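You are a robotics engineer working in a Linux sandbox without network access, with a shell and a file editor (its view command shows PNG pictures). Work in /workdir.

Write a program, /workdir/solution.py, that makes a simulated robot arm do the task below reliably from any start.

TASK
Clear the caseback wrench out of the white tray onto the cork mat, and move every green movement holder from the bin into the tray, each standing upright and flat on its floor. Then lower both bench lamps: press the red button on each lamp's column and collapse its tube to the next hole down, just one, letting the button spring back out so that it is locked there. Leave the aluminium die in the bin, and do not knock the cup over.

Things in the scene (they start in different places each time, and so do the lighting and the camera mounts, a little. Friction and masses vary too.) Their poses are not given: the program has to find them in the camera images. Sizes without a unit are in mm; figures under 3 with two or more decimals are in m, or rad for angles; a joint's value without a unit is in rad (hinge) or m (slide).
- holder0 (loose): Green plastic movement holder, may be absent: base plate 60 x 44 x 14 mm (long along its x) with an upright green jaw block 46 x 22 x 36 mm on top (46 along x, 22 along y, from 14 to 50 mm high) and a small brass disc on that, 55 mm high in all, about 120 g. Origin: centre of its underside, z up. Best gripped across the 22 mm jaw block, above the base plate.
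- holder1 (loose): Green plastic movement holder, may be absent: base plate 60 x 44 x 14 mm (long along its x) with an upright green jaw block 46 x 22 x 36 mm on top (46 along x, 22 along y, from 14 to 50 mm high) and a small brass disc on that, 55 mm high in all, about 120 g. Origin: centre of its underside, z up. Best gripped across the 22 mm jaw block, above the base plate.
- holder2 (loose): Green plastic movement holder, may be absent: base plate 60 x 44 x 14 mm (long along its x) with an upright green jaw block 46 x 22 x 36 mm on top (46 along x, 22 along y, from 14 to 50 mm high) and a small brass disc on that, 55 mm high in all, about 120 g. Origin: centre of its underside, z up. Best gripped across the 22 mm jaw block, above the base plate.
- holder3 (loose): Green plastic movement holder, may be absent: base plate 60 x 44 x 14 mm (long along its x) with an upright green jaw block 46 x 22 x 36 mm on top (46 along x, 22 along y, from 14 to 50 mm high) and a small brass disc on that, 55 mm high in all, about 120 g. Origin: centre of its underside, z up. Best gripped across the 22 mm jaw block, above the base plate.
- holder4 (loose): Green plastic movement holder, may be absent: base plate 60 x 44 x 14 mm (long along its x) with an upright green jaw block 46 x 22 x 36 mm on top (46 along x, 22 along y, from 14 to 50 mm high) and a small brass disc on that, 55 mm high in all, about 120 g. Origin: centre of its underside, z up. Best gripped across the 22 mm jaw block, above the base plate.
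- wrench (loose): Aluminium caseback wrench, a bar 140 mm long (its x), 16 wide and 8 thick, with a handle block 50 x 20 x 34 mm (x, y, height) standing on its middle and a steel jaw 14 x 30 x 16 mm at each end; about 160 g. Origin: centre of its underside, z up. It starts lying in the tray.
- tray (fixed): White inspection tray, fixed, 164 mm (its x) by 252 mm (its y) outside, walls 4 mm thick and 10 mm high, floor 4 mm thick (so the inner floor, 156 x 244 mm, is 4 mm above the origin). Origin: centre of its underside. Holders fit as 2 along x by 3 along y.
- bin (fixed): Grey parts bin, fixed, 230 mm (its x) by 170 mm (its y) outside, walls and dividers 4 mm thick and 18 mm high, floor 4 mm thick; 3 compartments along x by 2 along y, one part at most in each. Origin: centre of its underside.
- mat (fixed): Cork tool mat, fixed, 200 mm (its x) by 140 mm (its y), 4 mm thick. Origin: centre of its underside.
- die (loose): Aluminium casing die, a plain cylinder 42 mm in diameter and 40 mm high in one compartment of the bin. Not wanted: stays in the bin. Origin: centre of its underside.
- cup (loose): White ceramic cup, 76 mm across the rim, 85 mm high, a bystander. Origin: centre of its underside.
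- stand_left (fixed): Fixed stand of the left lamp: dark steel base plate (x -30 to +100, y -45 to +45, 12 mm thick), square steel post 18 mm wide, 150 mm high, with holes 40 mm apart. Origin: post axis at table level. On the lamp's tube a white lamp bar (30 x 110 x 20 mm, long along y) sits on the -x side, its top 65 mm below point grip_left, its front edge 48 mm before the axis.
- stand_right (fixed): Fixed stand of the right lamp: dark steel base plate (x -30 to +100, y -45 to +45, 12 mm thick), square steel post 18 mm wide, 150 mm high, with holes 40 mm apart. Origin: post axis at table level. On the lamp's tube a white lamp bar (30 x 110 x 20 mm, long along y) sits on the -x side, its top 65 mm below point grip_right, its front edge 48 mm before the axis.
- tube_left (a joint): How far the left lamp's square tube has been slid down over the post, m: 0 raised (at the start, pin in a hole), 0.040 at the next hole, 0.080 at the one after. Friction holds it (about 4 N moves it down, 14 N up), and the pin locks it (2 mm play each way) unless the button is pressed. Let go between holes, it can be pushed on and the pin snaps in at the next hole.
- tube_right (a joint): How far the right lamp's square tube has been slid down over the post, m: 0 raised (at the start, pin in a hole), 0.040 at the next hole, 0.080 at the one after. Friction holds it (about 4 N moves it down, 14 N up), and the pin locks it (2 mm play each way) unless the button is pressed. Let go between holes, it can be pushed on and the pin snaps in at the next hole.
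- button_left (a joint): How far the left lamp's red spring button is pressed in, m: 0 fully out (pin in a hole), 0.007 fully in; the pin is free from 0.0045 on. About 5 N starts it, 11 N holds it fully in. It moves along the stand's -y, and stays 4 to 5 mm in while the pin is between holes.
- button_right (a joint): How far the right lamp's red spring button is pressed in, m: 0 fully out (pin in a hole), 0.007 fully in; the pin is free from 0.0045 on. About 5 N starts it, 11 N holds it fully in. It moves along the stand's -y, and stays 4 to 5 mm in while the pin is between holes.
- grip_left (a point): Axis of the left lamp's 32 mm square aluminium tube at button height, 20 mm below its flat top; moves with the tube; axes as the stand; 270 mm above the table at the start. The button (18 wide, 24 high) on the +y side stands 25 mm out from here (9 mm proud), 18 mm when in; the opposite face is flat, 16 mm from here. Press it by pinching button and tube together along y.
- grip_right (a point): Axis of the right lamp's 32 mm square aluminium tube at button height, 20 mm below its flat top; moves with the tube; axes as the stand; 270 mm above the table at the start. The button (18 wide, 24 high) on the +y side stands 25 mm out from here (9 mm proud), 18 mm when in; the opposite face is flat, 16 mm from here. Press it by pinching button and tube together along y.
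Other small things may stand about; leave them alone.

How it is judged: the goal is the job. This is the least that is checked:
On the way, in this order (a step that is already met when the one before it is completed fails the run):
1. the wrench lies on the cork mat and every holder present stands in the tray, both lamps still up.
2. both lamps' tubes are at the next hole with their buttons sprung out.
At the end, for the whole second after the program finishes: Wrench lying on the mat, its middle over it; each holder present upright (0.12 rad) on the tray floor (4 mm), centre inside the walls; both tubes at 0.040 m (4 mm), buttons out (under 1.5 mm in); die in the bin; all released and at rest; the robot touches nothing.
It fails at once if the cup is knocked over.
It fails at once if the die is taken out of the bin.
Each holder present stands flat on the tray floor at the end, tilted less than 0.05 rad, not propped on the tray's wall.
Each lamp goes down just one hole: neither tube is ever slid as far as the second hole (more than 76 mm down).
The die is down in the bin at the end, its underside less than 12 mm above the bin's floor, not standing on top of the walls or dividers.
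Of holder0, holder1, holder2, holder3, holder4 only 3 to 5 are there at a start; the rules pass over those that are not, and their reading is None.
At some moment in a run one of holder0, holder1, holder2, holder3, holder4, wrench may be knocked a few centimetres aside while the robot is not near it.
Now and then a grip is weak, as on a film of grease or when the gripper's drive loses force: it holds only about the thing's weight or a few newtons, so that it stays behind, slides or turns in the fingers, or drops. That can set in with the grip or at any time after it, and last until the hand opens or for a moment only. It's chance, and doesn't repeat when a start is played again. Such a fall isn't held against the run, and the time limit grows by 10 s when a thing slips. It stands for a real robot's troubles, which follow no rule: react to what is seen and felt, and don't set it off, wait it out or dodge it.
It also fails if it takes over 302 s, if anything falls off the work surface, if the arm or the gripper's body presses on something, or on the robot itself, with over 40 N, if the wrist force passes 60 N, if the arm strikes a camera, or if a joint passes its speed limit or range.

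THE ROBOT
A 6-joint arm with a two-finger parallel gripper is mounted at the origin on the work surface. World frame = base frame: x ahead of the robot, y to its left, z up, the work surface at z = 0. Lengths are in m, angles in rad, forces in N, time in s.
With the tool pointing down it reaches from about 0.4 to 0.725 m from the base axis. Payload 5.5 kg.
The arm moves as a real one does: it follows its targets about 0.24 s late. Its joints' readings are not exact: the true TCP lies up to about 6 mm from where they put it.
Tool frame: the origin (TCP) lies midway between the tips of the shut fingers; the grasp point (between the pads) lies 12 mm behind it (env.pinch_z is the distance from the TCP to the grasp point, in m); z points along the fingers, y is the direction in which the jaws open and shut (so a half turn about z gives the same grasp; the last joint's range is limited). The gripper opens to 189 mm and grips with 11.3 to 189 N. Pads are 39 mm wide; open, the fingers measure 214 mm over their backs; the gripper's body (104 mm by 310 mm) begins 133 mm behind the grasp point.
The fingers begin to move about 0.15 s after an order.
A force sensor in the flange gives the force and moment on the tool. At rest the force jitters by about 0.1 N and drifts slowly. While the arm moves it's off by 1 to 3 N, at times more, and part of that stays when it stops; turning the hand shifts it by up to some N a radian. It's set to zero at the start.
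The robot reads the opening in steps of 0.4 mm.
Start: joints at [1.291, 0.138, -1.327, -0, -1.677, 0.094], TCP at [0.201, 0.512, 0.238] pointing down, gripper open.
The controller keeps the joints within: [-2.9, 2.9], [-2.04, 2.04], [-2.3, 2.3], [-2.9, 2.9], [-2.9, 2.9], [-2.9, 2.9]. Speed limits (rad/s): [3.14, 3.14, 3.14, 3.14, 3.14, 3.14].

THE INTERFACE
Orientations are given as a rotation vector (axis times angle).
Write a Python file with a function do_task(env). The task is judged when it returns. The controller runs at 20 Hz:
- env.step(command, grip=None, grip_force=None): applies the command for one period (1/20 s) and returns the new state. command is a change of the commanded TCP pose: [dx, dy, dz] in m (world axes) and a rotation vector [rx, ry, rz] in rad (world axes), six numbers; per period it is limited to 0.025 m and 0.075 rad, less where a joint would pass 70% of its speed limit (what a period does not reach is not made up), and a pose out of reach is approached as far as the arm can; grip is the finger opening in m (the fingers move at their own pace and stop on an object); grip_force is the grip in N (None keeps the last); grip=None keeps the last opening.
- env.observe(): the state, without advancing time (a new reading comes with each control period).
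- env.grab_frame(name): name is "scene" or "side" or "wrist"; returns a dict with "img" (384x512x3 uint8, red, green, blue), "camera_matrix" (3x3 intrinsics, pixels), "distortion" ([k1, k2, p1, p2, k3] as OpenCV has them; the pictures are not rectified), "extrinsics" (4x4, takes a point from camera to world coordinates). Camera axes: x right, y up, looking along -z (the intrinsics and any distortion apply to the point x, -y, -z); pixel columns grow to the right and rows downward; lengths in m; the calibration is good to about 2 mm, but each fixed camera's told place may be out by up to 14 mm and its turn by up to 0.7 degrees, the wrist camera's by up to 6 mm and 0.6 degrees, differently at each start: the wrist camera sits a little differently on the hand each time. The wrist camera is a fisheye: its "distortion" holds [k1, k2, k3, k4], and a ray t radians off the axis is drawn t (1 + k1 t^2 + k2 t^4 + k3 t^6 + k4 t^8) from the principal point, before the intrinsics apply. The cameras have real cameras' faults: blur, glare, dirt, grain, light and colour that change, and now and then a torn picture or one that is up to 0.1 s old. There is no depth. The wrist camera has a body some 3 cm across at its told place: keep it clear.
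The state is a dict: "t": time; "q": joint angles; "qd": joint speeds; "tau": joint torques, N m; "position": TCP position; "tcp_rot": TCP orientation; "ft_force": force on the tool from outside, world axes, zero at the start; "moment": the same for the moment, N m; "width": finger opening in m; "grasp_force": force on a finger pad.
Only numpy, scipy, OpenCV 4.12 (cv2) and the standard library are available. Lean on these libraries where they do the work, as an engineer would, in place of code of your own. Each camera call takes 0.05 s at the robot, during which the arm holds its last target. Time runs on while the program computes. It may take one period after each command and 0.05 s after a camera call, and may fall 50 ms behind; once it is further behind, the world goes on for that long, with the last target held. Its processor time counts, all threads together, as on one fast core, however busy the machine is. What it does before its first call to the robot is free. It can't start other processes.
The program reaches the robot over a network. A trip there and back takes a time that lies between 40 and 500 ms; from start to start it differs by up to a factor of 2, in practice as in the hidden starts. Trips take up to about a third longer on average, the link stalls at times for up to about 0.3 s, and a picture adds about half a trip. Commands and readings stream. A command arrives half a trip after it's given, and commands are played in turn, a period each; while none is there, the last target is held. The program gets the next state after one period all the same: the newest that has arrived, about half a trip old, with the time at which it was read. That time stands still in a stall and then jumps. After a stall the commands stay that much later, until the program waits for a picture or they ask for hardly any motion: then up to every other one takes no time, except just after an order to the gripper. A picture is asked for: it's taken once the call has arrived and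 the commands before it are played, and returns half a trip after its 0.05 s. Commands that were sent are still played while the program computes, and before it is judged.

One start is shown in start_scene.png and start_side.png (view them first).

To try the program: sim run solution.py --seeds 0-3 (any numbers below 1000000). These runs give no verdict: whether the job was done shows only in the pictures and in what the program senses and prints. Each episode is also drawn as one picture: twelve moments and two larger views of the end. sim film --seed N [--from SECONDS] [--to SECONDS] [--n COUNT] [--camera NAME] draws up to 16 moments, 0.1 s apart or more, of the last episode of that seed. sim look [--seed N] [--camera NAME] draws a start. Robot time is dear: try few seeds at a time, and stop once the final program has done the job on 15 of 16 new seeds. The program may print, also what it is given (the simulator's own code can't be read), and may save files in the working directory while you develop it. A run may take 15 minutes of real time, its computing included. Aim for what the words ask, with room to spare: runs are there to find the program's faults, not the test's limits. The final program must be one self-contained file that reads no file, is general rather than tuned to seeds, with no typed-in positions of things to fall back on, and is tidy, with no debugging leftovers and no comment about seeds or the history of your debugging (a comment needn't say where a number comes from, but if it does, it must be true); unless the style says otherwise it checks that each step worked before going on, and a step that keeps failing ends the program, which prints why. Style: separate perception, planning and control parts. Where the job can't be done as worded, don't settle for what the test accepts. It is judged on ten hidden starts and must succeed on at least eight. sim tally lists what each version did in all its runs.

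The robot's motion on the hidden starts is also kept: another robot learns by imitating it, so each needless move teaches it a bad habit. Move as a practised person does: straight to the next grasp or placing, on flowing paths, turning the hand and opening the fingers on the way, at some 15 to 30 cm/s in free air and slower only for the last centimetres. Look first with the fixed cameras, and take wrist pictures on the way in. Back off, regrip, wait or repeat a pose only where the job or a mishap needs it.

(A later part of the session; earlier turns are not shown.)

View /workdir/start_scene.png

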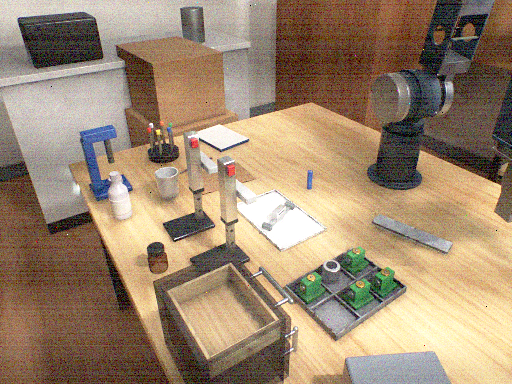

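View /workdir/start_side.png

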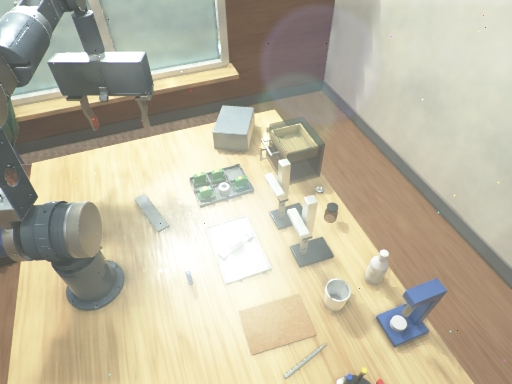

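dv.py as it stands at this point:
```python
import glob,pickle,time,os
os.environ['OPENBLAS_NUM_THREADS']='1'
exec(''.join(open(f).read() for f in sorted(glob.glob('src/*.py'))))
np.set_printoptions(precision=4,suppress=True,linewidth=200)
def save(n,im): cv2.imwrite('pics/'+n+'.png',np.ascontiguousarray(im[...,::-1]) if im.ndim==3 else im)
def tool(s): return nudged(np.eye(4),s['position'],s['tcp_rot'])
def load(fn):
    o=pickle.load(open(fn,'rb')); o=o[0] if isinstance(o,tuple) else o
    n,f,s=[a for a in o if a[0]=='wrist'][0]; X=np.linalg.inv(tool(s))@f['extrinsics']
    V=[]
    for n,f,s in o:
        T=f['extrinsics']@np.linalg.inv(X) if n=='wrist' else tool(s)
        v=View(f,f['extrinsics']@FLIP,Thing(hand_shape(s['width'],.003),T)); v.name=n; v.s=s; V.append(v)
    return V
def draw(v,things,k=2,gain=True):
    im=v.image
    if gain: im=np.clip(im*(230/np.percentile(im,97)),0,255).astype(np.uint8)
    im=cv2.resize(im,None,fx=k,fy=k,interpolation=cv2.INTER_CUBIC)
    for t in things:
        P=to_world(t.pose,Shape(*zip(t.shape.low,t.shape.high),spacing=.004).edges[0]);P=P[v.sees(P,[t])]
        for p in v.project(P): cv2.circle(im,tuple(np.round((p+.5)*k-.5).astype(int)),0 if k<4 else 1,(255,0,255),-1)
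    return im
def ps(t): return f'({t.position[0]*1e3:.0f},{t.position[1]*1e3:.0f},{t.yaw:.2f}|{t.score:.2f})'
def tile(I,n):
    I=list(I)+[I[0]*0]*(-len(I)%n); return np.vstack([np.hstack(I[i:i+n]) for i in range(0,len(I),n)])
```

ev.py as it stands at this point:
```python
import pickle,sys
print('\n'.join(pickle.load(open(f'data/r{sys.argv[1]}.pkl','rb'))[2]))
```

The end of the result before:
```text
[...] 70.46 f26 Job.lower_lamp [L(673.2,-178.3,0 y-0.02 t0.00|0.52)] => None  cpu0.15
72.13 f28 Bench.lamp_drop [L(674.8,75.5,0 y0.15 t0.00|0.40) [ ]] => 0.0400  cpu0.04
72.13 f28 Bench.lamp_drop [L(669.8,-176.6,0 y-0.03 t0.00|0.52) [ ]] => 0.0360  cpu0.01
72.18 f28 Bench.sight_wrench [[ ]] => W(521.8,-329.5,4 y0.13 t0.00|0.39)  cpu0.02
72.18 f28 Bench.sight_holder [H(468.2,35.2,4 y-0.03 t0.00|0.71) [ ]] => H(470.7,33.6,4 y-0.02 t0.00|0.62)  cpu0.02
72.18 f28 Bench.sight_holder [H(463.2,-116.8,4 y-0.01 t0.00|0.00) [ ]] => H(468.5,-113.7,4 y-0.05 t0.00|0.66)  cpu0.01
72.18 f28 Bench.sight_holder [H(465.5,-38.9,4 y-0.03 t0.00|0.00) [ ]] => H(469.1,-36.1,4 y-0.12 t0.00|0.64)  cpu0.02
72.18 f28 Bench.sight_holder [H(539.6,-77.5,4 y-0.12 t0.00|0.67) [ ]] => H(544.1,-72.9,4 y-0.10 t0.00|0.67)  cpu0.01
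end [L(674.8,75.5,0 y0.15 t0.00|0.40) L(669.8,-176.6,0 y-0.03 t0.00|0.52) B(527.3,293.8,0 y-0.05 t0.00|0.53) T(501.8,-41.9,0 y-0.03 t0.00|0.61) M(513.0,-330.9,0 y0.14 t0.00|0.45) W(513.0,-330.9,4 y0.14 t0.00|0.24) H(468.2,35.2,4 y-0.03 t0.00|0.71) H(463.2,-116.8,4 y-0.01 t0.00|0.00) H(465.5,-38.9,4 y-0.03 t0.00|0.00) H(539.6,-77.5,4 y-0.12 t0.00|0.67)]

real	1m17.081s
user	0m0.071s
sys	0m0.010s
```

View /workdir/pics/film_12_6.png

```bash
cd /workdir; cat > lg.py <<'E'
import pickle,sys,numpy as np
np.set_printoptions(precision=1,suppress=True,linewidth=200,floatmode='fixed')
F,L,ev,X=pickle.load(open(f'data/r{sys.argv[1]}.pkl','rb'))
c=F[0][2]['position']+np.cumsum([l[0][:3] for l in L],0)
a=list(map(float,sys.argv[2:]))
for t0,t1 in zip(a[::2],a[1::2]):
  for p,(d,g,s) in zip(c,L):
    if t0<=s['t']<=t1: print(f"{s['t']:.2f}",p*1e3,(s['position']-p)*1e3,round(g,3),f"{s['width']*1e3:.1f} {s['grasp_force']:.1f}",s['ft_force'])
  print()
E
python3 lg.py 6 25.0 26.3 29.0 30.5 44.3 45.6 58.2 62.6 66.5 67.6; python3 ev.py 7 | grep -E "search|Job"; cat > fr.py <<'E'
from dv import *
import sys
F,L,ev,X=pickle.load(open(f'data/r{sys.argv[1]}.pkl','rb'))
idx=list(map(int,sys.argv[2:])) or range(len(F)); I=[]
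for i in idx:
    n,f,s=F[i]; im=f['img']; im=np.clip(im*(235/np.percentile(im,98)),0,255).astype(np.uint8)
    im=im[60:290,100:420] if n=='wrist' else im[120:350,110:430]
    im=cv2.resize(im,None,fx=2 if len(idx)<13 else 1.25,fy=2 if len(idx)<13 else 1.25,interpolation=cv2.INTER_CUBIC)
    cv2.putText(im,f"{i} {s['t']:.1f}",(5,20),0,.6,(255,0,255),2);I.append(im)
save('a',tile(I,3 if len(idx)<13 else 5))
E
python3 fr.py 6 4 5 6 7 11 12 21 22 23 24 25 28
```

View /workdir/pics/a.png

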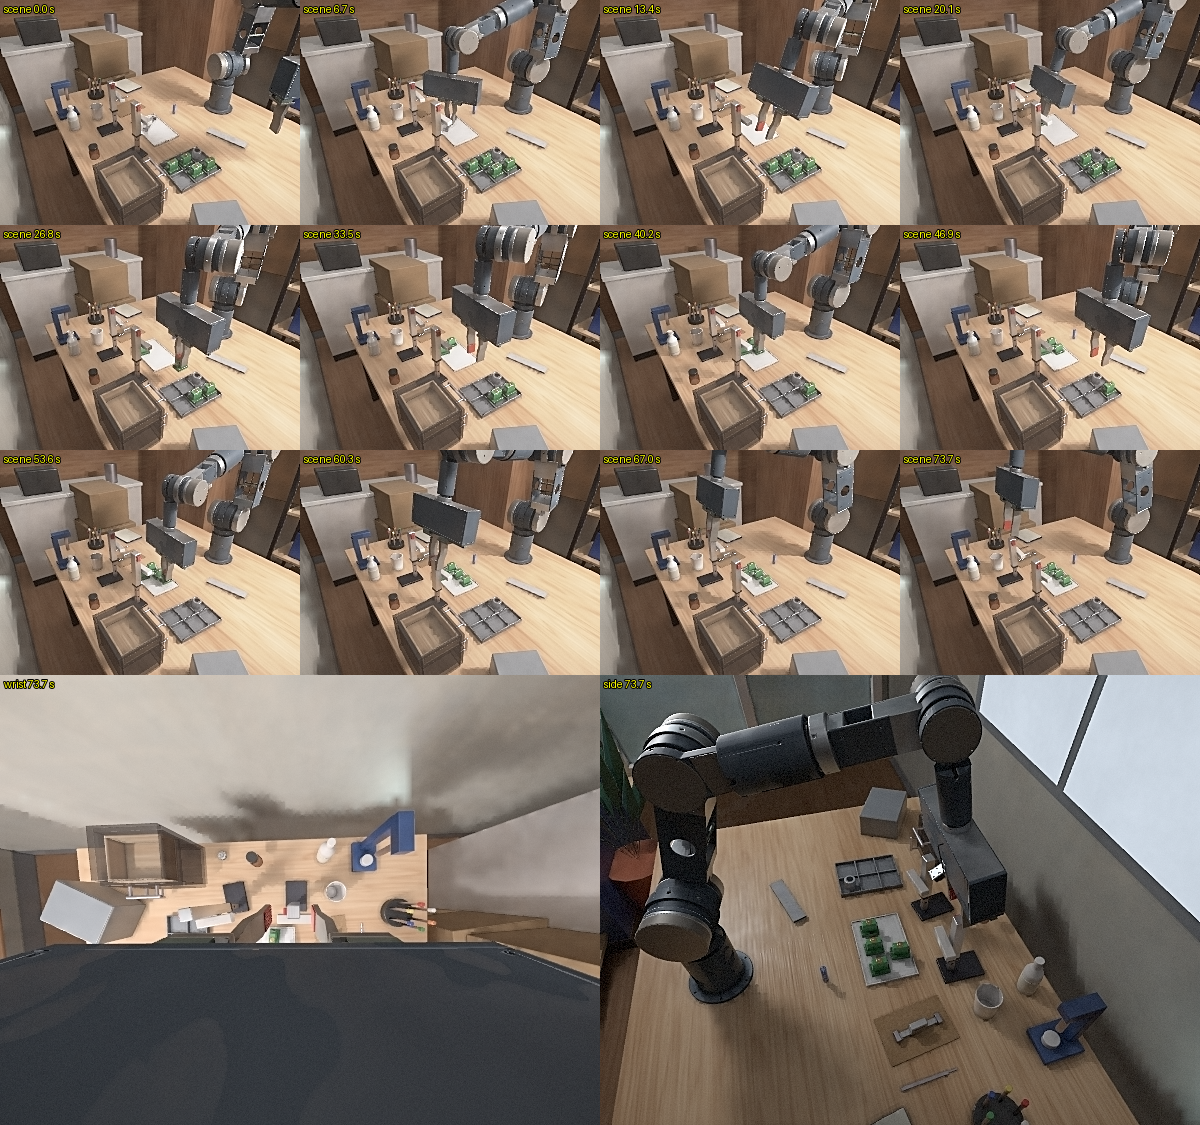

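```text
25.02 [526.4 259.0  35.4] [ 2.3  2.5 46.7] 0.058 58.1 0.0 [ 2.2 -2.8  0.3]
25.07 [526.4 259.0  33.3] [ 1.6  2.1 40.7] 0.058 58.1 0.0 [ 2.3 -2.0  0.1]
25.10 [526.4 259.0  31.8] [ 1.4  2.0 38.5] 0.058 58.1 0.0 [ 2.6 -1.8 -0.4]
25.18 [526.4 259.0  31.0] [ 0.7  1.6 28.6] 0.058 58.1 0.0 [ 2.2 -1.8 -0.4]
25.23 [526.4 259.0  31.0] [ 0.4  1.4 22.6] 0.0 58.1 0.0 [ 2.0 -2.8 -0.4]
25.28 [526.4 259.0  31.0] [ 0.2  1.2 16.8] 0.0 58.1 0.0 [ 1.8 -3.2 -0.2]
25.32 [526.4 259.0  31.0] [ 0.1  1.2 13.3] 0.0 58.1 0.0 [ 1.7 -3.3  0.1]
25.38 [526.4 259.0  31.0] [-0.1  1.1  9.8] 0.0 58.1 0.0 [ 1.7 -2.8 -0.1]
25.43 [526.4 259.0  31.0] [-0.1  1.0  6.7] 0.0 58.1 0.0 [ 1.8 -2.3 -0.4]
25.49 [526.4 259.0  31.0] [-0.2  1.0  4.4] 0.0 57.7 0.0 [ 1.7 -3.0 -0.3]
25.54 [526.4 259.0  31.0] [-0.2  1.0  3.2] 0.0 49.9 0.0 [ 2.1 -2.7 -0.3]
25.57 [526.4 259.0  31.0] [-0.2  0.9  2.5] 0.0 41.7 0.0 [ 2.0 -2.7 -0.2]
25.60 [526.4 259.0  31.0] [-0.1  0.9  2.2] 0.0 35.1 0.0 [ 1.9 -2.7  0.2]
25.68 [526.4 259.0  31.0] [-0.1  0.7  1.5] 0.0 21.8 18.1 [-2.2 -2.4 11.0]
25.73 [526.4 259.0  31.0] [-0.1  0.7  1.6] 0.0 21.8 18.0 [-2.6 -1.6 11.0]
25.77 [526.4 259.0  31.0] [-0.1  0.6  1.6] 0.0 21.8 18.0 [-2.6 -1.7 10.9]
25.82 [526.4 259.0  32.4] [-0.0  0.7  0.1] 0.0 21.8 18.0 [-4.1 -2.5 12.3]
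25.87 [526.4 258.9  34.6] [-0.0  0.7 -2.0] 0.0 21.8 18.0 [-4.3 -2.8 12.3]
25.93 [526.3 258.8  38.9] [-0.0  0.9 -6.3] 0.0 21.8 18.0 [-4.3 -2.5 12.1]
25.98 [526.3 258.3  45.0] [  0.1   1.4 -12.4] 0.0 21.8 18.0 [-4.4 -2.5 12.3]
26.01 [526.1 257.2  52.8] [  0.2   2.4 -20.2] 0.0 21.8 18.0 [-4.3 -2.3 12.3]
26.01 [525.7 255.2  62.2] [  0.6   4.4 -29.6] 0.0 21.8 18.0 [-4.3 -2.3 12.3]
26.12 [525.2 251.7  73.0] [  1.2   7.9 -40.4] 0.0 21.8 18.0 [-4.2 -2.6 12.5]
26.18 [524.2 246.2  84.8] [  2.1  13.4 -52.3] 0.0 21.8 18.0 [-4.1 -2.8 12.3]
26.23 [522.9 238.5  96.4] [  3.3  21.1 -63.9] 0.0 21.8 18.0 [5.0 0.9 6.3]
26.29 [521.4 229.2 106.7] [  3.1  29.0 -73.7] 0.0 21.8 18.0 [ 3.1 -1.8 -2.8]

29.00 [ 463.2 -116.8   42.4] [-0.1 -2.1 53.6] 0.0 21.8 18.0 [ 0.9 -2.4  0.5]
29.06 [ 463.2 -116.8   39.2] [-0.0 -1.9 50.0] 0.0 21.8 18.0 [ 2.2 -2.4 -0.3]
29.11 [ 463.2 -116.8   36.8] [ 0.1 -1.6 45.5] 0.0 21.8 18.0 [ 1.8 -2.5 -0.7]
29.16 [ 463.2 -116.8   34.9] [ 0.1 -1.3 40.1] 0.0 21.8 18.0 [ 1.6 -1.9 -1.9]
29.22 [ 463.2 -116.8   33.4] [ 0.0 -0.9 33.3] 0.0 21.8 18.0 [ 2.3 -2.8 -2.1]
29.26 [ 463.2 -116.8   32.2] [-0.0 -0.7 29.0] 0.0 21.8 18.0 [ 1.4 -2.7 -1.8]
29.29 [ 463.2 -116.8   31.4] [-0.1 -0.5 25.8] 0.0 21.8 18.0 [ 1.7 -3.0 -1.8]
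29.37 [ 463.2 -116.8   31.0] [-0.1 -0.2 18.7] 0.0 21.8 18.0 [ 1.4 -2.7 -2.3]
29.41 [ 463.2 -116.8   31.0] [-0.0 -0.1 15.3] 0.0 21.8 18.0 [ 1.3 -2.8 -1.6]
29.46 [ 463.2 -116.8   31.0] [-0.0  0.1 11.8] 0.0 21.8 18.0 [ 1.9 -2.6 -1.5]
29.51 [ 463.2 -116.8   31.0] [0.0 0.2 8.9] 0.0 21.8 18.0 [ 1.4 -2.5 -0.8]
29.54 [ 463.2 -116.8   31.0] [0.1 0.2 7.3] 0.0 21.8 18.0 [ 1.8 -2.7 -1.5]
29.61 [ 463.2 -116.8   31.0] [0.1 0.3 4.8] 0.0 21.8 18.0 [ 2.2 -2.9 -1.7]
29.66 [ 463.2 -116.8   31.0] [0.1 0.3 3.5] 0.0 21.8 18.0 [ 1.8 -2.8 -1.5]
29.71 [ 463.2 -116.8   31.0] [0.1 0.3 2.5] 0.044 21.8 18.0 [ 1.8 -3.4 -1.0]
29.76 [ 463.2 -116.8   31.0] [0.1 0.4 1.8] 0.044 21.8 18.0 [ 2.2 -3.3 -1.2]
29.81 [ 463.2 -116.8   31.0] [0.1 0.4 1.4] 0.044 21.8 18.0 [ 1.6 -3.0 -0.8]
29.85 [ 463.2 -116.8   31.0] [0.2 0.4 1.1] 0.044 21.8 18.0 [ 1.9 -3.2 -0.8]
29.88 [ 463.2 -116.8   31.0] [0.2 0.4 1.0] 0.044 21.8 18.0 [ 1.6 -2.4 -0.6]
29.97 [ 463.2 -116.8   31.0] [0.1 0.4 0.9] 0.044 21.8 18.0 [-0.2 -2.1  5.4]
30.01 [ 463.2 -116.8   31.0] [0.2 0.4 0.9] 0.044 24.2 0.0 [ 0.9 -2.8 -0.1]
30.02 [ 463.2 -116.8   32.4] [ 0.4  0.3 -0.5] 0.044 26.9 0.0 [ 2.6 -2.9  1.3]
30.12 [ 463.2 -116.8   34.5] [ 0.6  0.3 -2.7] 0.044 41.0 0.0 [ 1.4 -2.3  0.4]
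30.16 [ 463.2 -116.8   38.6] [ 0.5  0.3 -6.9] 0.044 42.9 0.0 [ 1.4 -2.8  0.5]
30.20 [ 463.3 -116.8   44.6] [  0.4   0.2 -12.9] 0.044 43.7 0.0 [ 1.5 -2.6 -0.1]
30.25 [ 463.5 -116.7   52.2] [  0.0   0.2 -20.6] 0.044 43.7 0.0 [ 0.8 -2.6  0.5]
30.32 [ 463.9 -116.5   61.5] [ -0.6   0.0 -30.1] 0.044 44.1 0.0 [ 1.8 -3.3  0.5]
30.36 [ 464.7 -116.1   72.5] [ -1.4  -0.3 -41.1] 0.044 44.1 0.0 [ 1.4 -3.0  0.8]
30.40 [ 465.9 -115.5   85.1] [ -2.6  -0.9 -53.7] 0.044 44.1 0.0 [ 2.1 -3.2  0.3]
30.46 [ 467.9 -114.6   98.7] [ -6.2  -1.6 -67.3] 0.044 44.1 0.0 [ 3.3 -2.6 -1.0]

44.30 [454.9 338.9  31.0] [-0.1  0.6  5.5] 0.0 58.1 0.0 [ 1.9 -2.4 -0.9]
44.35 [454.9 338.9  31.0] [-0.1  0.5  3.9] 0.0 57.7 0.0 [ 1.2 -3.0 -0.5]
44.37 [454.9 338.9  31.0] [-0.2  0.5  3.5] 0.0 55.8 0.0 [ 1.5 -2.8 -0.3]
44.42 [454.9 338.9  31.0] [-0.2  0.5  2.5] 0.0 46.0 0.0 [ 1.5 -2.9 -0.1]
44.49 [454.9 338.9  31.0] [-0.1  0.5  1.6] 0.0 25.4 2.2 [ 1.6 -2.3  2.4]
44.54 [454.9 338.9  31.0] [-0.2  0.5  1.3] 0.0 21.8 18.1 [ 1.0 -5.5  7.6]
44.59 [454.9 338.9  31.0] [-0.2  0.5  1.3] 0.0 21.8 18.0 [ 1.1 -5.2  8.5]
44.63 [454.9 338.9  31.0] [-0.2  0.5  1.3] 0.0 21.8 18.0 [ 1.0 -5.4  9.3]
44.69 [454.9 338.9  32.4] [-0.2  0.6 -0.2] 0.0 21.8 13.7 [ 0.8 -5.1  1.6]
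44.73 [454.9 338.9  34.5] [-0.1  0.7 -2.5] 0.0 21.8 4.6 [ 1.7 -4.0  0.7]
44.79 [454.9 338.7  38.8] [-0.1  0.8 -7.1] 0.0 21.8 2.7 [ 1.5 -3.5  0.5]
44.83 [454.9 338.4  44.7] [ -0.1   1.1 -13.2] 0.0 21.8 2.7 [ 1.9 -3.1  0.6]
44.88 [455.0 337.6  52.4] [ -0.2   2.0 -21.0] 0.0 21.8 2.6 [ 2.0 -2.6  0.5]
44.95 [455.0 336.0  61.8] [ -0.3   3.5 -30.3] 0.0 21.8 2.6 [ 1.8 -2.3  0.3]
44.98 [455.2 333.2  72.6] [ -0.4   6.3 -41.2] 0.0 21.8 2.6 [ 1.5 -3.1  0.6]
45.04 [455.3 328.8  84.7] [ -0.6  10.7 -53.3] 0.0 21.8 2.6 [ 1.7 -2.8  0.8]
45.10 [455.6 322.2  96.9] [ -1.3  16.8 -65.5] 0.0 22.2 2.5 [ 3.7 -0.5 -0.1]
45.14 [456.0 314.0 108.1] [ -3.1  23.5 -76.3] 0.0 22.2 2.6 [ 3.3 -0.7 -1.8]
45.17 [456.4 304.1 117.8] [ -4.7  32.0 -84.7] 0.0 21.8 2.6 [ 0.4 -2.9 -4.2]
45.23 [456.9 293.0 126.1] [ -5.6  42.0 -87.3] 0.0 21.8 2.6 [ 1.7 -2.7 -3.4]
45.28 [457.4 280.9 132.8] [ -5.4  53.6 -86.6] 0.0 22.2 2.6 [ 1.8 -2.2 -2.9]
45.34 [457.9 268.1 138.2] [ -4.8  65.1 -81.3] 0.0 21.8 2.0 [ 1.2 -0.4 -0.8]
45.40 [458.5 254.8 142.3] [ -4.7  75.2 -73.9] 0.0 8.6 0.0 [ 1.8 -1.9 -1.2]
45.44 [458.5 254.8 142.3] [ -4.2  71.7 -65.3] 0.058 3.5 0.0 [ 2.4 -0.6 -1.6]
45.49 [458.5 254.8 142.3] [ -3.8  66.2 -55.0] 0.058 1.2 0.0 [ 1.7 -0.3  0.1]
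45.52 [458.5 254.8 142.3] [ -3.4  61.6 -48.3] 0.058 0.8 0.0 [ 2.0 -0.8  0.7]
45.59 [458.5 254.8 142.3] [ -2.6  50.6 -35.7] 0.058 0.4 0.0 [ 1.6 -0.4  1.3]

58.30 [678.6  77.1 250.4] [0.0 0.2 0.5] 0.0 79.9 0.0 [ 1.6 -1.7  0.9]
58.34 [678.6  77.1 250.4] [0.0 0.1 0.5] 0.0 79.9 0.0 [ 1.5 -1.9  0.6]
58.40 [678.6  77.1 250.4] [0.1 0.1 0.5] 0.0 79.9 0.0 [ 1.9 -2.2  0.8]
58.43 [678.6  77.1 250.4] [0.1 0.1 0.5] 0.0 79.9 0.0 [ 1.8 -2.0  0.8]
58.47 [678.6  77.1 250.4] [0.1 0.2 0.4] 0.0 79.9 0.0 [ 1.4 -1.9  0.6]
58.53 [678.6  77.1 250.4] [0.1 0.2 0.4] 0.0 79.9 0.0 [ 1.4 -2.2  0.8]
58.59 [678.6  77.1 250.4] [0.1 0.2 0.4] 0.0 73.3 0.0 [ 1.6 -1.7  0.9]
58.63 [678.6  77.1 250.4] [0.1 0.1 0.4] 0.0 63.6 0.0 [ 1.2 -1.9  0.6]
58.69 [678.6  77.1 250.4] [0.1 0.1 0.4] 0.0 47.6 0.0 [ 1.3 -2.3  0.7]
58.74 [678.6  77.1 250.4] [ 0.2 -0.9  0.4] 0.0 35.9 18.9 [  8.6 -20.1 -11.3]
58.78 [678.6  77.1 250.4] [ 0.4 -2.0  0.4] 0.0 33.9 20.0 [ 2.7 -2.9 -2.8]
58.84 [678.6  77.1 250.4] [ 0.4 -2.0  0.4] 0.0 33.9 20.0 [ 2.2 -2.0 -3.0]
58.89 [678.6  77.1 250.4] [ 0.4 -2.0  0.4] 0.0 33.9 20.0 [ 3.1 -1.8 -3.1]
58.93 [678.6  77.1 250.4] [ 0.4 -2.0  0.4] 0.0 33.9 20.0 [ 2.6 -1.9 -3.1]
59.00 [678.6  77.1 250.4] [ 0.4 -2.0  0.4] 0.0 33.9 20.0 [ 2.5 -2.1 -2.9]
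59.05 [678.6  77.1 250.4] [ 0.4 -2.0  0.3] 0.0 33.9 20.0 [ 2.2 -2.5 -3.0]
59.09 [678.6  77.1 250.4] [ 0.4 -2.0  0.4] 0.0 33.9 20.0 [ 2.6 -2.5 -3.0]
59.14 [678.6  77.1 250.4] [ 0.4 -2.0  0.4] 0.0 33.9 20.0 [ 2.4 -2.1 -3.2]
59.19 [678.6  77.1 250.4] [ 0.4 -2.0  0.4] 0.0 33.9 20.0 [ 2.3 -1.7 -2.9]
59.24 [678.6  77.1 250.4] [ 0.4 -2.0  0.4] 0.0 33.9 20.0 [ 2.6 -2.5 -3.0]
59.30 [678.6  77.1 250.4] [ 0.4 -2.0  0.4] 0.0 33.9 20.0 [ 2.8 -1.9 -3.2]
59.34 [678.6  77.1 249.6] [ 0.4 -2.0  1.2] 0.0 33.9 20.0 [ 2.2 -2.4 -3.1]
59.39 [678.6  77.1 247.4] [ 0.4 -2.0  3.4] 0.0 33.9 20.0 [ 2.8 -2.3 -3.1]
59.45 [678.6  77.1 244.9] [ 0.4 -2.0  5.8] 0.0 33.9 20.0 [ 2.3 -2.3 -3.1]
59.49 [678.6  77.1 242.5] [ 0.4 -2.0  8.2] 0.0 33.9 20.0 [ 2.4 -2.2 -2.9]
59.54 [678.6  77.1 240.1] [ 0.4 -2.0 10.6] 0.0 33.9 20.0 [ 2.5 -1.9 -3.5]
59.58 [678.6  77.1 237.7] [ 0.4 -2.0 13.1] 0.0 33.9 20.0 [ 2.1 -2.2 -3.1]
59.61 [678.6  77.1 235.3] [ 0.4 -2.0 15.4] 0.0 33.9 20.0 [-1.4 -2.7 -2.4]
59.69 [678.6  77.1 232.9] [ 0.5 -2.0 17.8] 0.0 33.9 20.0 [-12.5  -4.0  -0.7]
59.74 [678.6  77.1 230.5] [ 0.5 -2.0 20.1] 0.0 33.9 20.0 [-19.9  -5.2   7.7]
59.80 [678.6  77.1 228.1] [ 0.5 -2.0 20.8] 0.0 33.9 20.0 [-19.9  -5.5   6.4]
59.85 [678.6  77.1 225.7] [ 0.5 -2.0 21.1] 0.0 33.9 20.0 [-20.8  -5.2   6.2]
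59.89 [678.6  77.1 223.3] [ 0.5 -2.0 21.4] 0.0 33.9 20.0 [-20.3  -5.2   6.4]
59.92 [678.6  77.2 220.9] [ 0.6 -2.0 22.1] 0.0 33.9 20.0 [-20.7  -5.9   6.6]
59.98 [678.6  77.2 218.5] [ 0.6 -2.0 21.9] 0.0 33.9 20.0 [-19.8  -5.0   6.2]
60.04 [678.6  77.2 216.1] [ 0.6 -2.0 20.7] 0.0 33.9 20.0 [-20.5  -5.7   6.0]
60.09 [678.6  77.2 214.0] [ 0.6 -2.0 20.4] 0.0 33.9 20.0 [-20.1  -5.2   6.7]
60.14 [678.6  77.2 212.4] [ 0.6 -2.0 19.6] 0.0 33.9 20.0 [-19.7  -5.4   5.9]
60.19 [678.6  77.2 211.1] [ 0.6 -2.0 18.5] 0.0 33.9 20.0 [-20.3  -5.8   6.2]
60.24 [678.6  77.2 210.4] [ 0.7 -2.0 16.8] 0.0 33.9 20.0 [-19.5  -6.3   6.2]
60.27 [678.6  77.2 210.4] [ 0.7 -2.0 15.2] 0.0 33.9 20.0 [-19.6  -6.7   5.8]
60.34 [678.6  77.2 210.4] [ 0.7 -2.0 12.1] 0.0 33.9 20.0 [-19.0  -6.8   6.1]
60.36 [678.6  77.2 210.4] [ 0.7 -2.0 11.3] 0.0 33.9 20.0 [-18.8  -7.0   6.2]
60.43 [678.6  77.1 210.4] [ 0.7 -2.0  8.2] 0.0 33.9 20.0 [-19.2  -7.3   5.0]
60.49 [678.6  77.1 210.4] [ 0.7 -2.0  6.1] 0.0 33.9 20.0 [-18.4  -7.1   4.9]
60.55 [678.6  77.1 210.4] [ 0.7 -1.9  4.5] 0.0 33.9 20.0 [-18.7  -8.1   4.9]
60.59 [678.6  77.1 210.4] [ 0.7 -1.9  3.7] 0.0 33.9 20.0 [-18.1  -7.1   4.9]
60.62 [678.6  77.1 210.4] [ 0.7 -1.9  3.3] 0.0 33.9 20.0 [-18.3  -7.5   5.1]
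60.69 [678.6  77.1 210.4] [ 0.7 -1.9  2.6] 0.0 33.9 20.0 [-18.3  -7.6   4.7]
60.72 [678.6  77.0 210.4] [ 0.7 -1.9  2.4] 0.0 33.9 20.0 [-18.1  -7.6   4.7]
61.09 [678.6  77.0 210.4] [ 0.7 -1.9  1.6] 0.045 33.9 20.0 [-18.2  -7.5   4.6]
61.13 [678.6  77.0 210.4] [ 0.7 -1.9  1.6] 0.045 33.9 20.0 [-17.5  -7.2   4.6]
61.19 [678.6  77.0 210.4] [ 0.7 -1.9  1.6] 0.045 33.9 20.0 [-18.0  -7.7   4.6]
61.23 [678.6  77.0 210.4] [ 0.7 -1.8  1.6] 0.045 33.9 20.0 [-17.7  -7.8   4.7]
61.29 [678.6  77.0 210.4] [ 0.7 -1.8  1.6] 0.045 33.9 20.0 [-17.9  -7.6   4.8]
61.33 [678.6  77.0 210.4] [ 0.9 -1.7  1.6] 0.045 34.3 7.0 [-8.8  0.6  0.6]
61.38 [678.6  77.0 210.4] [ 2.3 -1.5  1.9] 0.045 39.8 4.1 [-4.6  0.5 -1.8]
61.44 [678.6  77.0 210.4] [ 3.2 -1.2  2.1] 0.045 43.7 3.1 [-3.6  5.1 -0.8]
61.48 [678.6  77.0 210.4] [ 3.3 -1.2  2.1] 0.045 44.5 2.9 [-3.7  4.1 -0.9]
61.55 [678.6  77.0 210.4] [ 3.3 -1.3  2.1] 0.045 44.9 2.9 [-3.2  2.9 -0.9]
61.58 [678.6  77.0 210.4] [ 3.3 -1.2  2.1] 0.045 44.9 2.8 [-3.2  3.1 -1.2]
61.58 [678.6  77.0 210.4] [ 3.3 -1.2  2.1] 0.045 44.9 2.8 [-3.2  3.1 -1.2]
61.70 [678.6  77.0 210.4] [ 3.3 -1.2  2.1] 0.045 45.2 2.8 [-3.1  3.0 -1.4]
61.74 [678.6  77.0 210.4] [ 3.3 -1.2  2.1] 0.045 45.2 2.8 [-3.4  3.0 -1.3]
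61.79 [678.6  77.0 210.4] [ 3.3 -1.2  2.1] 0.045 45.2 2.8 [-3.1  2.8 -1.5]
61.84 [678.6  77.0 210.4] [ 3.3 -1.2  2.1] 0.045 45.2 2.8 [-3.1  2.9 -1.2]
61.89 [678.6  77.0 210.4] [ 3.3 -1.2  2.1] 0.045 45.2 2.8 [-3.4  2.9 -0.9]
61.94 [678.6  77.0 210.4] [ 3.3 -1.2  2.1] 0.045 45.2 2.8 [-3.4  2.6 -0.8]
61.99 [678.6  77.0 210.4] [ 3.3 -1.2  2.1] 0.045 45.2 2.8 [-3.4  3.0 -1.1]
62.05 [678.6  77.0 210.4] [ 3.3 -1.2  2.1] 0.045 45.2 2.8 [-3.5  2.9 -1.3]
62.09 [678.6  77.0 210.4] [ 3.3 -1.2  2.1] 0.08 45.2 2.8 [-3.5  3.0 -1.2]
62.14 [678.6  77.0 210.4] [ 3.3 -1.2  2.1] 0.08 45.2 2.8 [-3.1  2.8 -1.2]
62.17 [678.6  77.0 210.4] [ 3.3 -1.2  2.1] 0.08 45.2 2.8 [-3.1  2.8 -0.9]
62.24 [678.6  77.0 210.4] [ 3.3 -1.2  2.1] 0.08 45.2 2.8 [-3.4  3.1 -1.2]
62.28 [678.6  77.0 210.4] [ 3.3 -1.2  2.1] 0.08 45.2 2.8 [-3.7  2.4 -1.2]
62.34 [678.6  77.0 210.4] [ 3.3 -1.2  2.1] 0.08 45.2 2.8 [-4.0  2.9 -1.1]
62.39 [678.6  77.0 210.4] [ 3.3 -1.2  2.1] 0.08 47.2 2.4 [-2.3  1.6 -0.7]
62.44 [678.6  77.0 211.7] [ 3.8 -1.2  0.9] 0.08 57.3 0.0 [ 1.7 -1.1  0.0]
62.48 [678.6  77.0 213.8] [ 4.1 -1.1 -1.0] 0.08 65.9 0.0 [ 2.5 -2.3  1.8]
62.55 [678.6  76.9 217.9] [ 3.5 -1.1 -5.2] 0.08 77.2 0.0 [ 1.6 -2.2  0.7]
62.59 [678.5  76.5 223.6] [  3.1  -0.9 -11.2] 0.08 78.8 0.0 [ 2.2 -2.4  0.7]

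66.53 [ 673.8 -175.8  250.4] [0.0 0.2 0.4] 0.0 79.9 0.0 [ 1.5 -2.7  0.4]
66.58 [ 673.8 -175.8  250.4] [0.1 0.2 0.4] 0.0 79.9 0.0 [ 1.1 -2.8  0.5]
66.62 [ 673.8 -175.8  250.4] [0.1 0.1 0.4] 0.0 79.9 0.0 [ 1.2 -2.9  0.2]
66.67 [ 673.8 -175.8  250.4] [0.1 0.1 0.4] 0.0 76.4 0.0 [ 1.5 -2.8  0.5]
66.72 [ 673.8 -175.8  250.4] [0.1 0.2 0.4] 0.0 67.9 0.0 [ 1.2 -2.6  0.6]
66.78 [ 673.8 -175.8  250.4] [0.1 0.1 0.4] 0.0 52.3 0.0 [ 1.4 -2.1  0.1]
66.83 [ 673.8 -175.8  250.4] [0.1 0.4 0.4] 0.0 37.8 3.8 [2.1 5.0 0.3]
66.88 [ 673.8 -175.8  250.4] [ 0.1 -1.2  0.4] 0.0 33.9 19.7 [-1.0 -6.9 -4.5]
66.92 [ 673.8 -175.8  250.4] [ 0.1 -1.2  0.4] 0.0 33.9 20.0 [-0.6 -6.2 -2.9]
66.97 [ 673.8 -175.8  250.4] [ 0.1 -1.2  0.4] 0.0 33.9 20.0 [-0.3 -6.8 -2.6]
67.03 [ 673.8 -175.8  250.4] [ 0.1 -1.2  0.4] 0.0 33.9 20.0 [-0.1 -6.8 -2.7]
67.06 [ 673.8 -175.9  250.4] [ 0.1 -1.2  0.4] 0.0 33.9 20.0 [-0.3 -6.6 -3.0]
67.13 [ 673.8 -175.9  250.4] [ 0.1 -1.1  0.4] 0.0 33.9 20.0 [-0.5 -6.4 -3.1]
67.16 [ 673.8 -175.9  250.4] [ 0.1 -1.1  0.4] 0.0 33.9 20.0 [-0.1 -6.5 -2.7]
67.22 [ 673.8 -176.0  250.4] [ 0.1 -1.0  0.4] 0.0 33.9 20.0 [-0.5 -6.8 -2.9]
67.28 [ 673.8 -176.0  250.4] [ 0.1 -1.0  0.4] 0.0 33.9 20.0 [-0.4 -6.3 -2.8]
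67.29 [ 673.8 -176.1  250.4] [ 0.1 -1.0  0.4] 0.0 33.9 20.0 [-0.5 -6.8 -2.9]
67.38 [ 673.8 -176.1  250.4] [ 0.1 -0.9  0.4] 0.0 33.9 20.0 [-0.5 -6.6 -2.9]
67.41 [ 673.8 -176.1  249.6] [ 0.1 -0.9  1.2] 0.0 33.9 20.0 [-0.5 -6.4 -3.0]
67.44 [ 673.8 -176.2  247.4] [ 0.1 -0.9  3.4] 0.0 33.9 20.0 [-0.5 -6.5 -2.7]
67.53 [ 673.8 -176.2  244.9] [ 0.1 -0.8  5.8] 0.0 33.9 20.0 [-0.5 -6.5 -3.3]
67.58 [ 673.8 -176.2  242.5] [ 0.1 -0.8  8.2] 0.0 33.9 20.0 [-0.8 -6.6 -2.8]

6.04 f3 Job.pick [W(493.8,-44.5,4 y0.08 t0.00|0.14) ] => ax1 [0.497, -0.046, 0.02, 0.085, 0.0, 0.0]->[0.517, -0.317, 0.02, -0.067, 0.0, 0.0]  cpu0.09
9.82 f4 Job.place [W(496.9,-45.9,4 y0.09 t0.00|0.14) ax1 [0.497, -0.046, 0.02, 0.085, 0.0, 0.0]->[0.517, -0.317, 0.02, -0.067, 0.0, 0.0]] => None  cpu0.08
14.69 f5 Job.pick [H(499.9,260.0,4 y0.12 t0.00|0.00) None] => ax1 [0.497, 0.259, 0.031, 0.056, 0.0, 0.0]->[0.458, -0.08, 0.031, -0.062, 0.0, 0.0]  cpu0.19
18.67 f6 Job.place [H(497.1,258.6,4 y0.06 t0.00|0.00) ax1 [0.497, 0.259, 0.031, 0.056, 0.0, 0.0]->[0.458, -0.08, 0.031, -0.062, 0.0, 0.0]] => None  cpu0.10
22.41 f7 Job.pick [H(426.3,257.5,4 y0.12 t0.00|0.00) None] => ax1 [0.423, 0.257, 0.031, 0.135, 0.0, 0.0]->[0.53, -0.084, 0.031, -0.072, 0.0, 0.0]  cpu0.17
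26.49 f8 Job.place [H(422.6,256.6,4 y0.13 t0.00|0.00) ax1 [0.423, 0.257, 0.031, 0.135, 0.0, 0.0]->[0.53, -0.084, 0.031, -0.072, 0.0, 0.0]] => None  cpu0.14
30.66 f9 Job.pick [H(566.6,358.0,4 y0.14 t0.00|0.00) None] => ax1 [0.564, 0.357, 0.031, 0.112, 0.0, 0.0]->[0.463, -0.003, 0.031, -0.065, 0.0, 0.0]  cpu0.21
34.22 f13 Bench.search [H(457.9,-78.5,4 y-0.07 t0.00|0.00) [  ]] => None [H(446.3,-86.1,4 y3.08 t0.00|0.54) [  ]] cpu0.41
35.72 f13 Job.place [H(564.4,356.9,4 y0.11 t0.00|0.00) ax1 [0.564, 0.357, 0.031, 0.112, 0.0, 0.0]->[0.463, -0.003, 0.031, -0.065, 0.0, 0.0]] => None  cpu0.58
38.84 f14 Job.pick [H(446.3,-86.1,4 y3.08 t0.00|0.54) None] => ax1 [0.446, -0.087, 0.031, -0.097, 0.0, 0.0]->[0.458, -0.079, 0.031, -0.068, 0.0, 0.0]  cpu0.18
42.08 f15 Job.place [H(445.7,-86.5,4 y3.04 t0.00|0.54) ax1 [0.446, -0.087, 0.031, -0.097, 0.0, 0.0]->[0.458, -0.079, 0.031, -0.068, 0.0, 0.0]] => None  cpu0.12
46.38 f16 Job.pick [H(417.6,339.9,4 y0.05 t0.00|0.00) None] => ax1 [0.415, 0.34, 0.031, 0.076, 0.0, 0.0]->[0.535, -0.008, 0.031, -0.066, 0.0, 0.0]  cpu0.18
50.45 f17 Job.place [H(415.0,339.6,4 y0.08 t0.00|0.00) ax1 [0.415, 0.34, 0.031, 0.076, 0.0, 0.0]->[0.535, -0.008, 0.031, -0.066, 0.0, 0.0]] => None  cpu0.16
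58.49 f20 Job.lower_lamp [L(682.8,45.6,0 y0.03 t0.00|0.40)] => None  cpu0.22
66.22 f23 Job.lower_lamp [L(696.0,-142.9,0 y0.25 t0.00|0.58)] => None  cpu0.18
```

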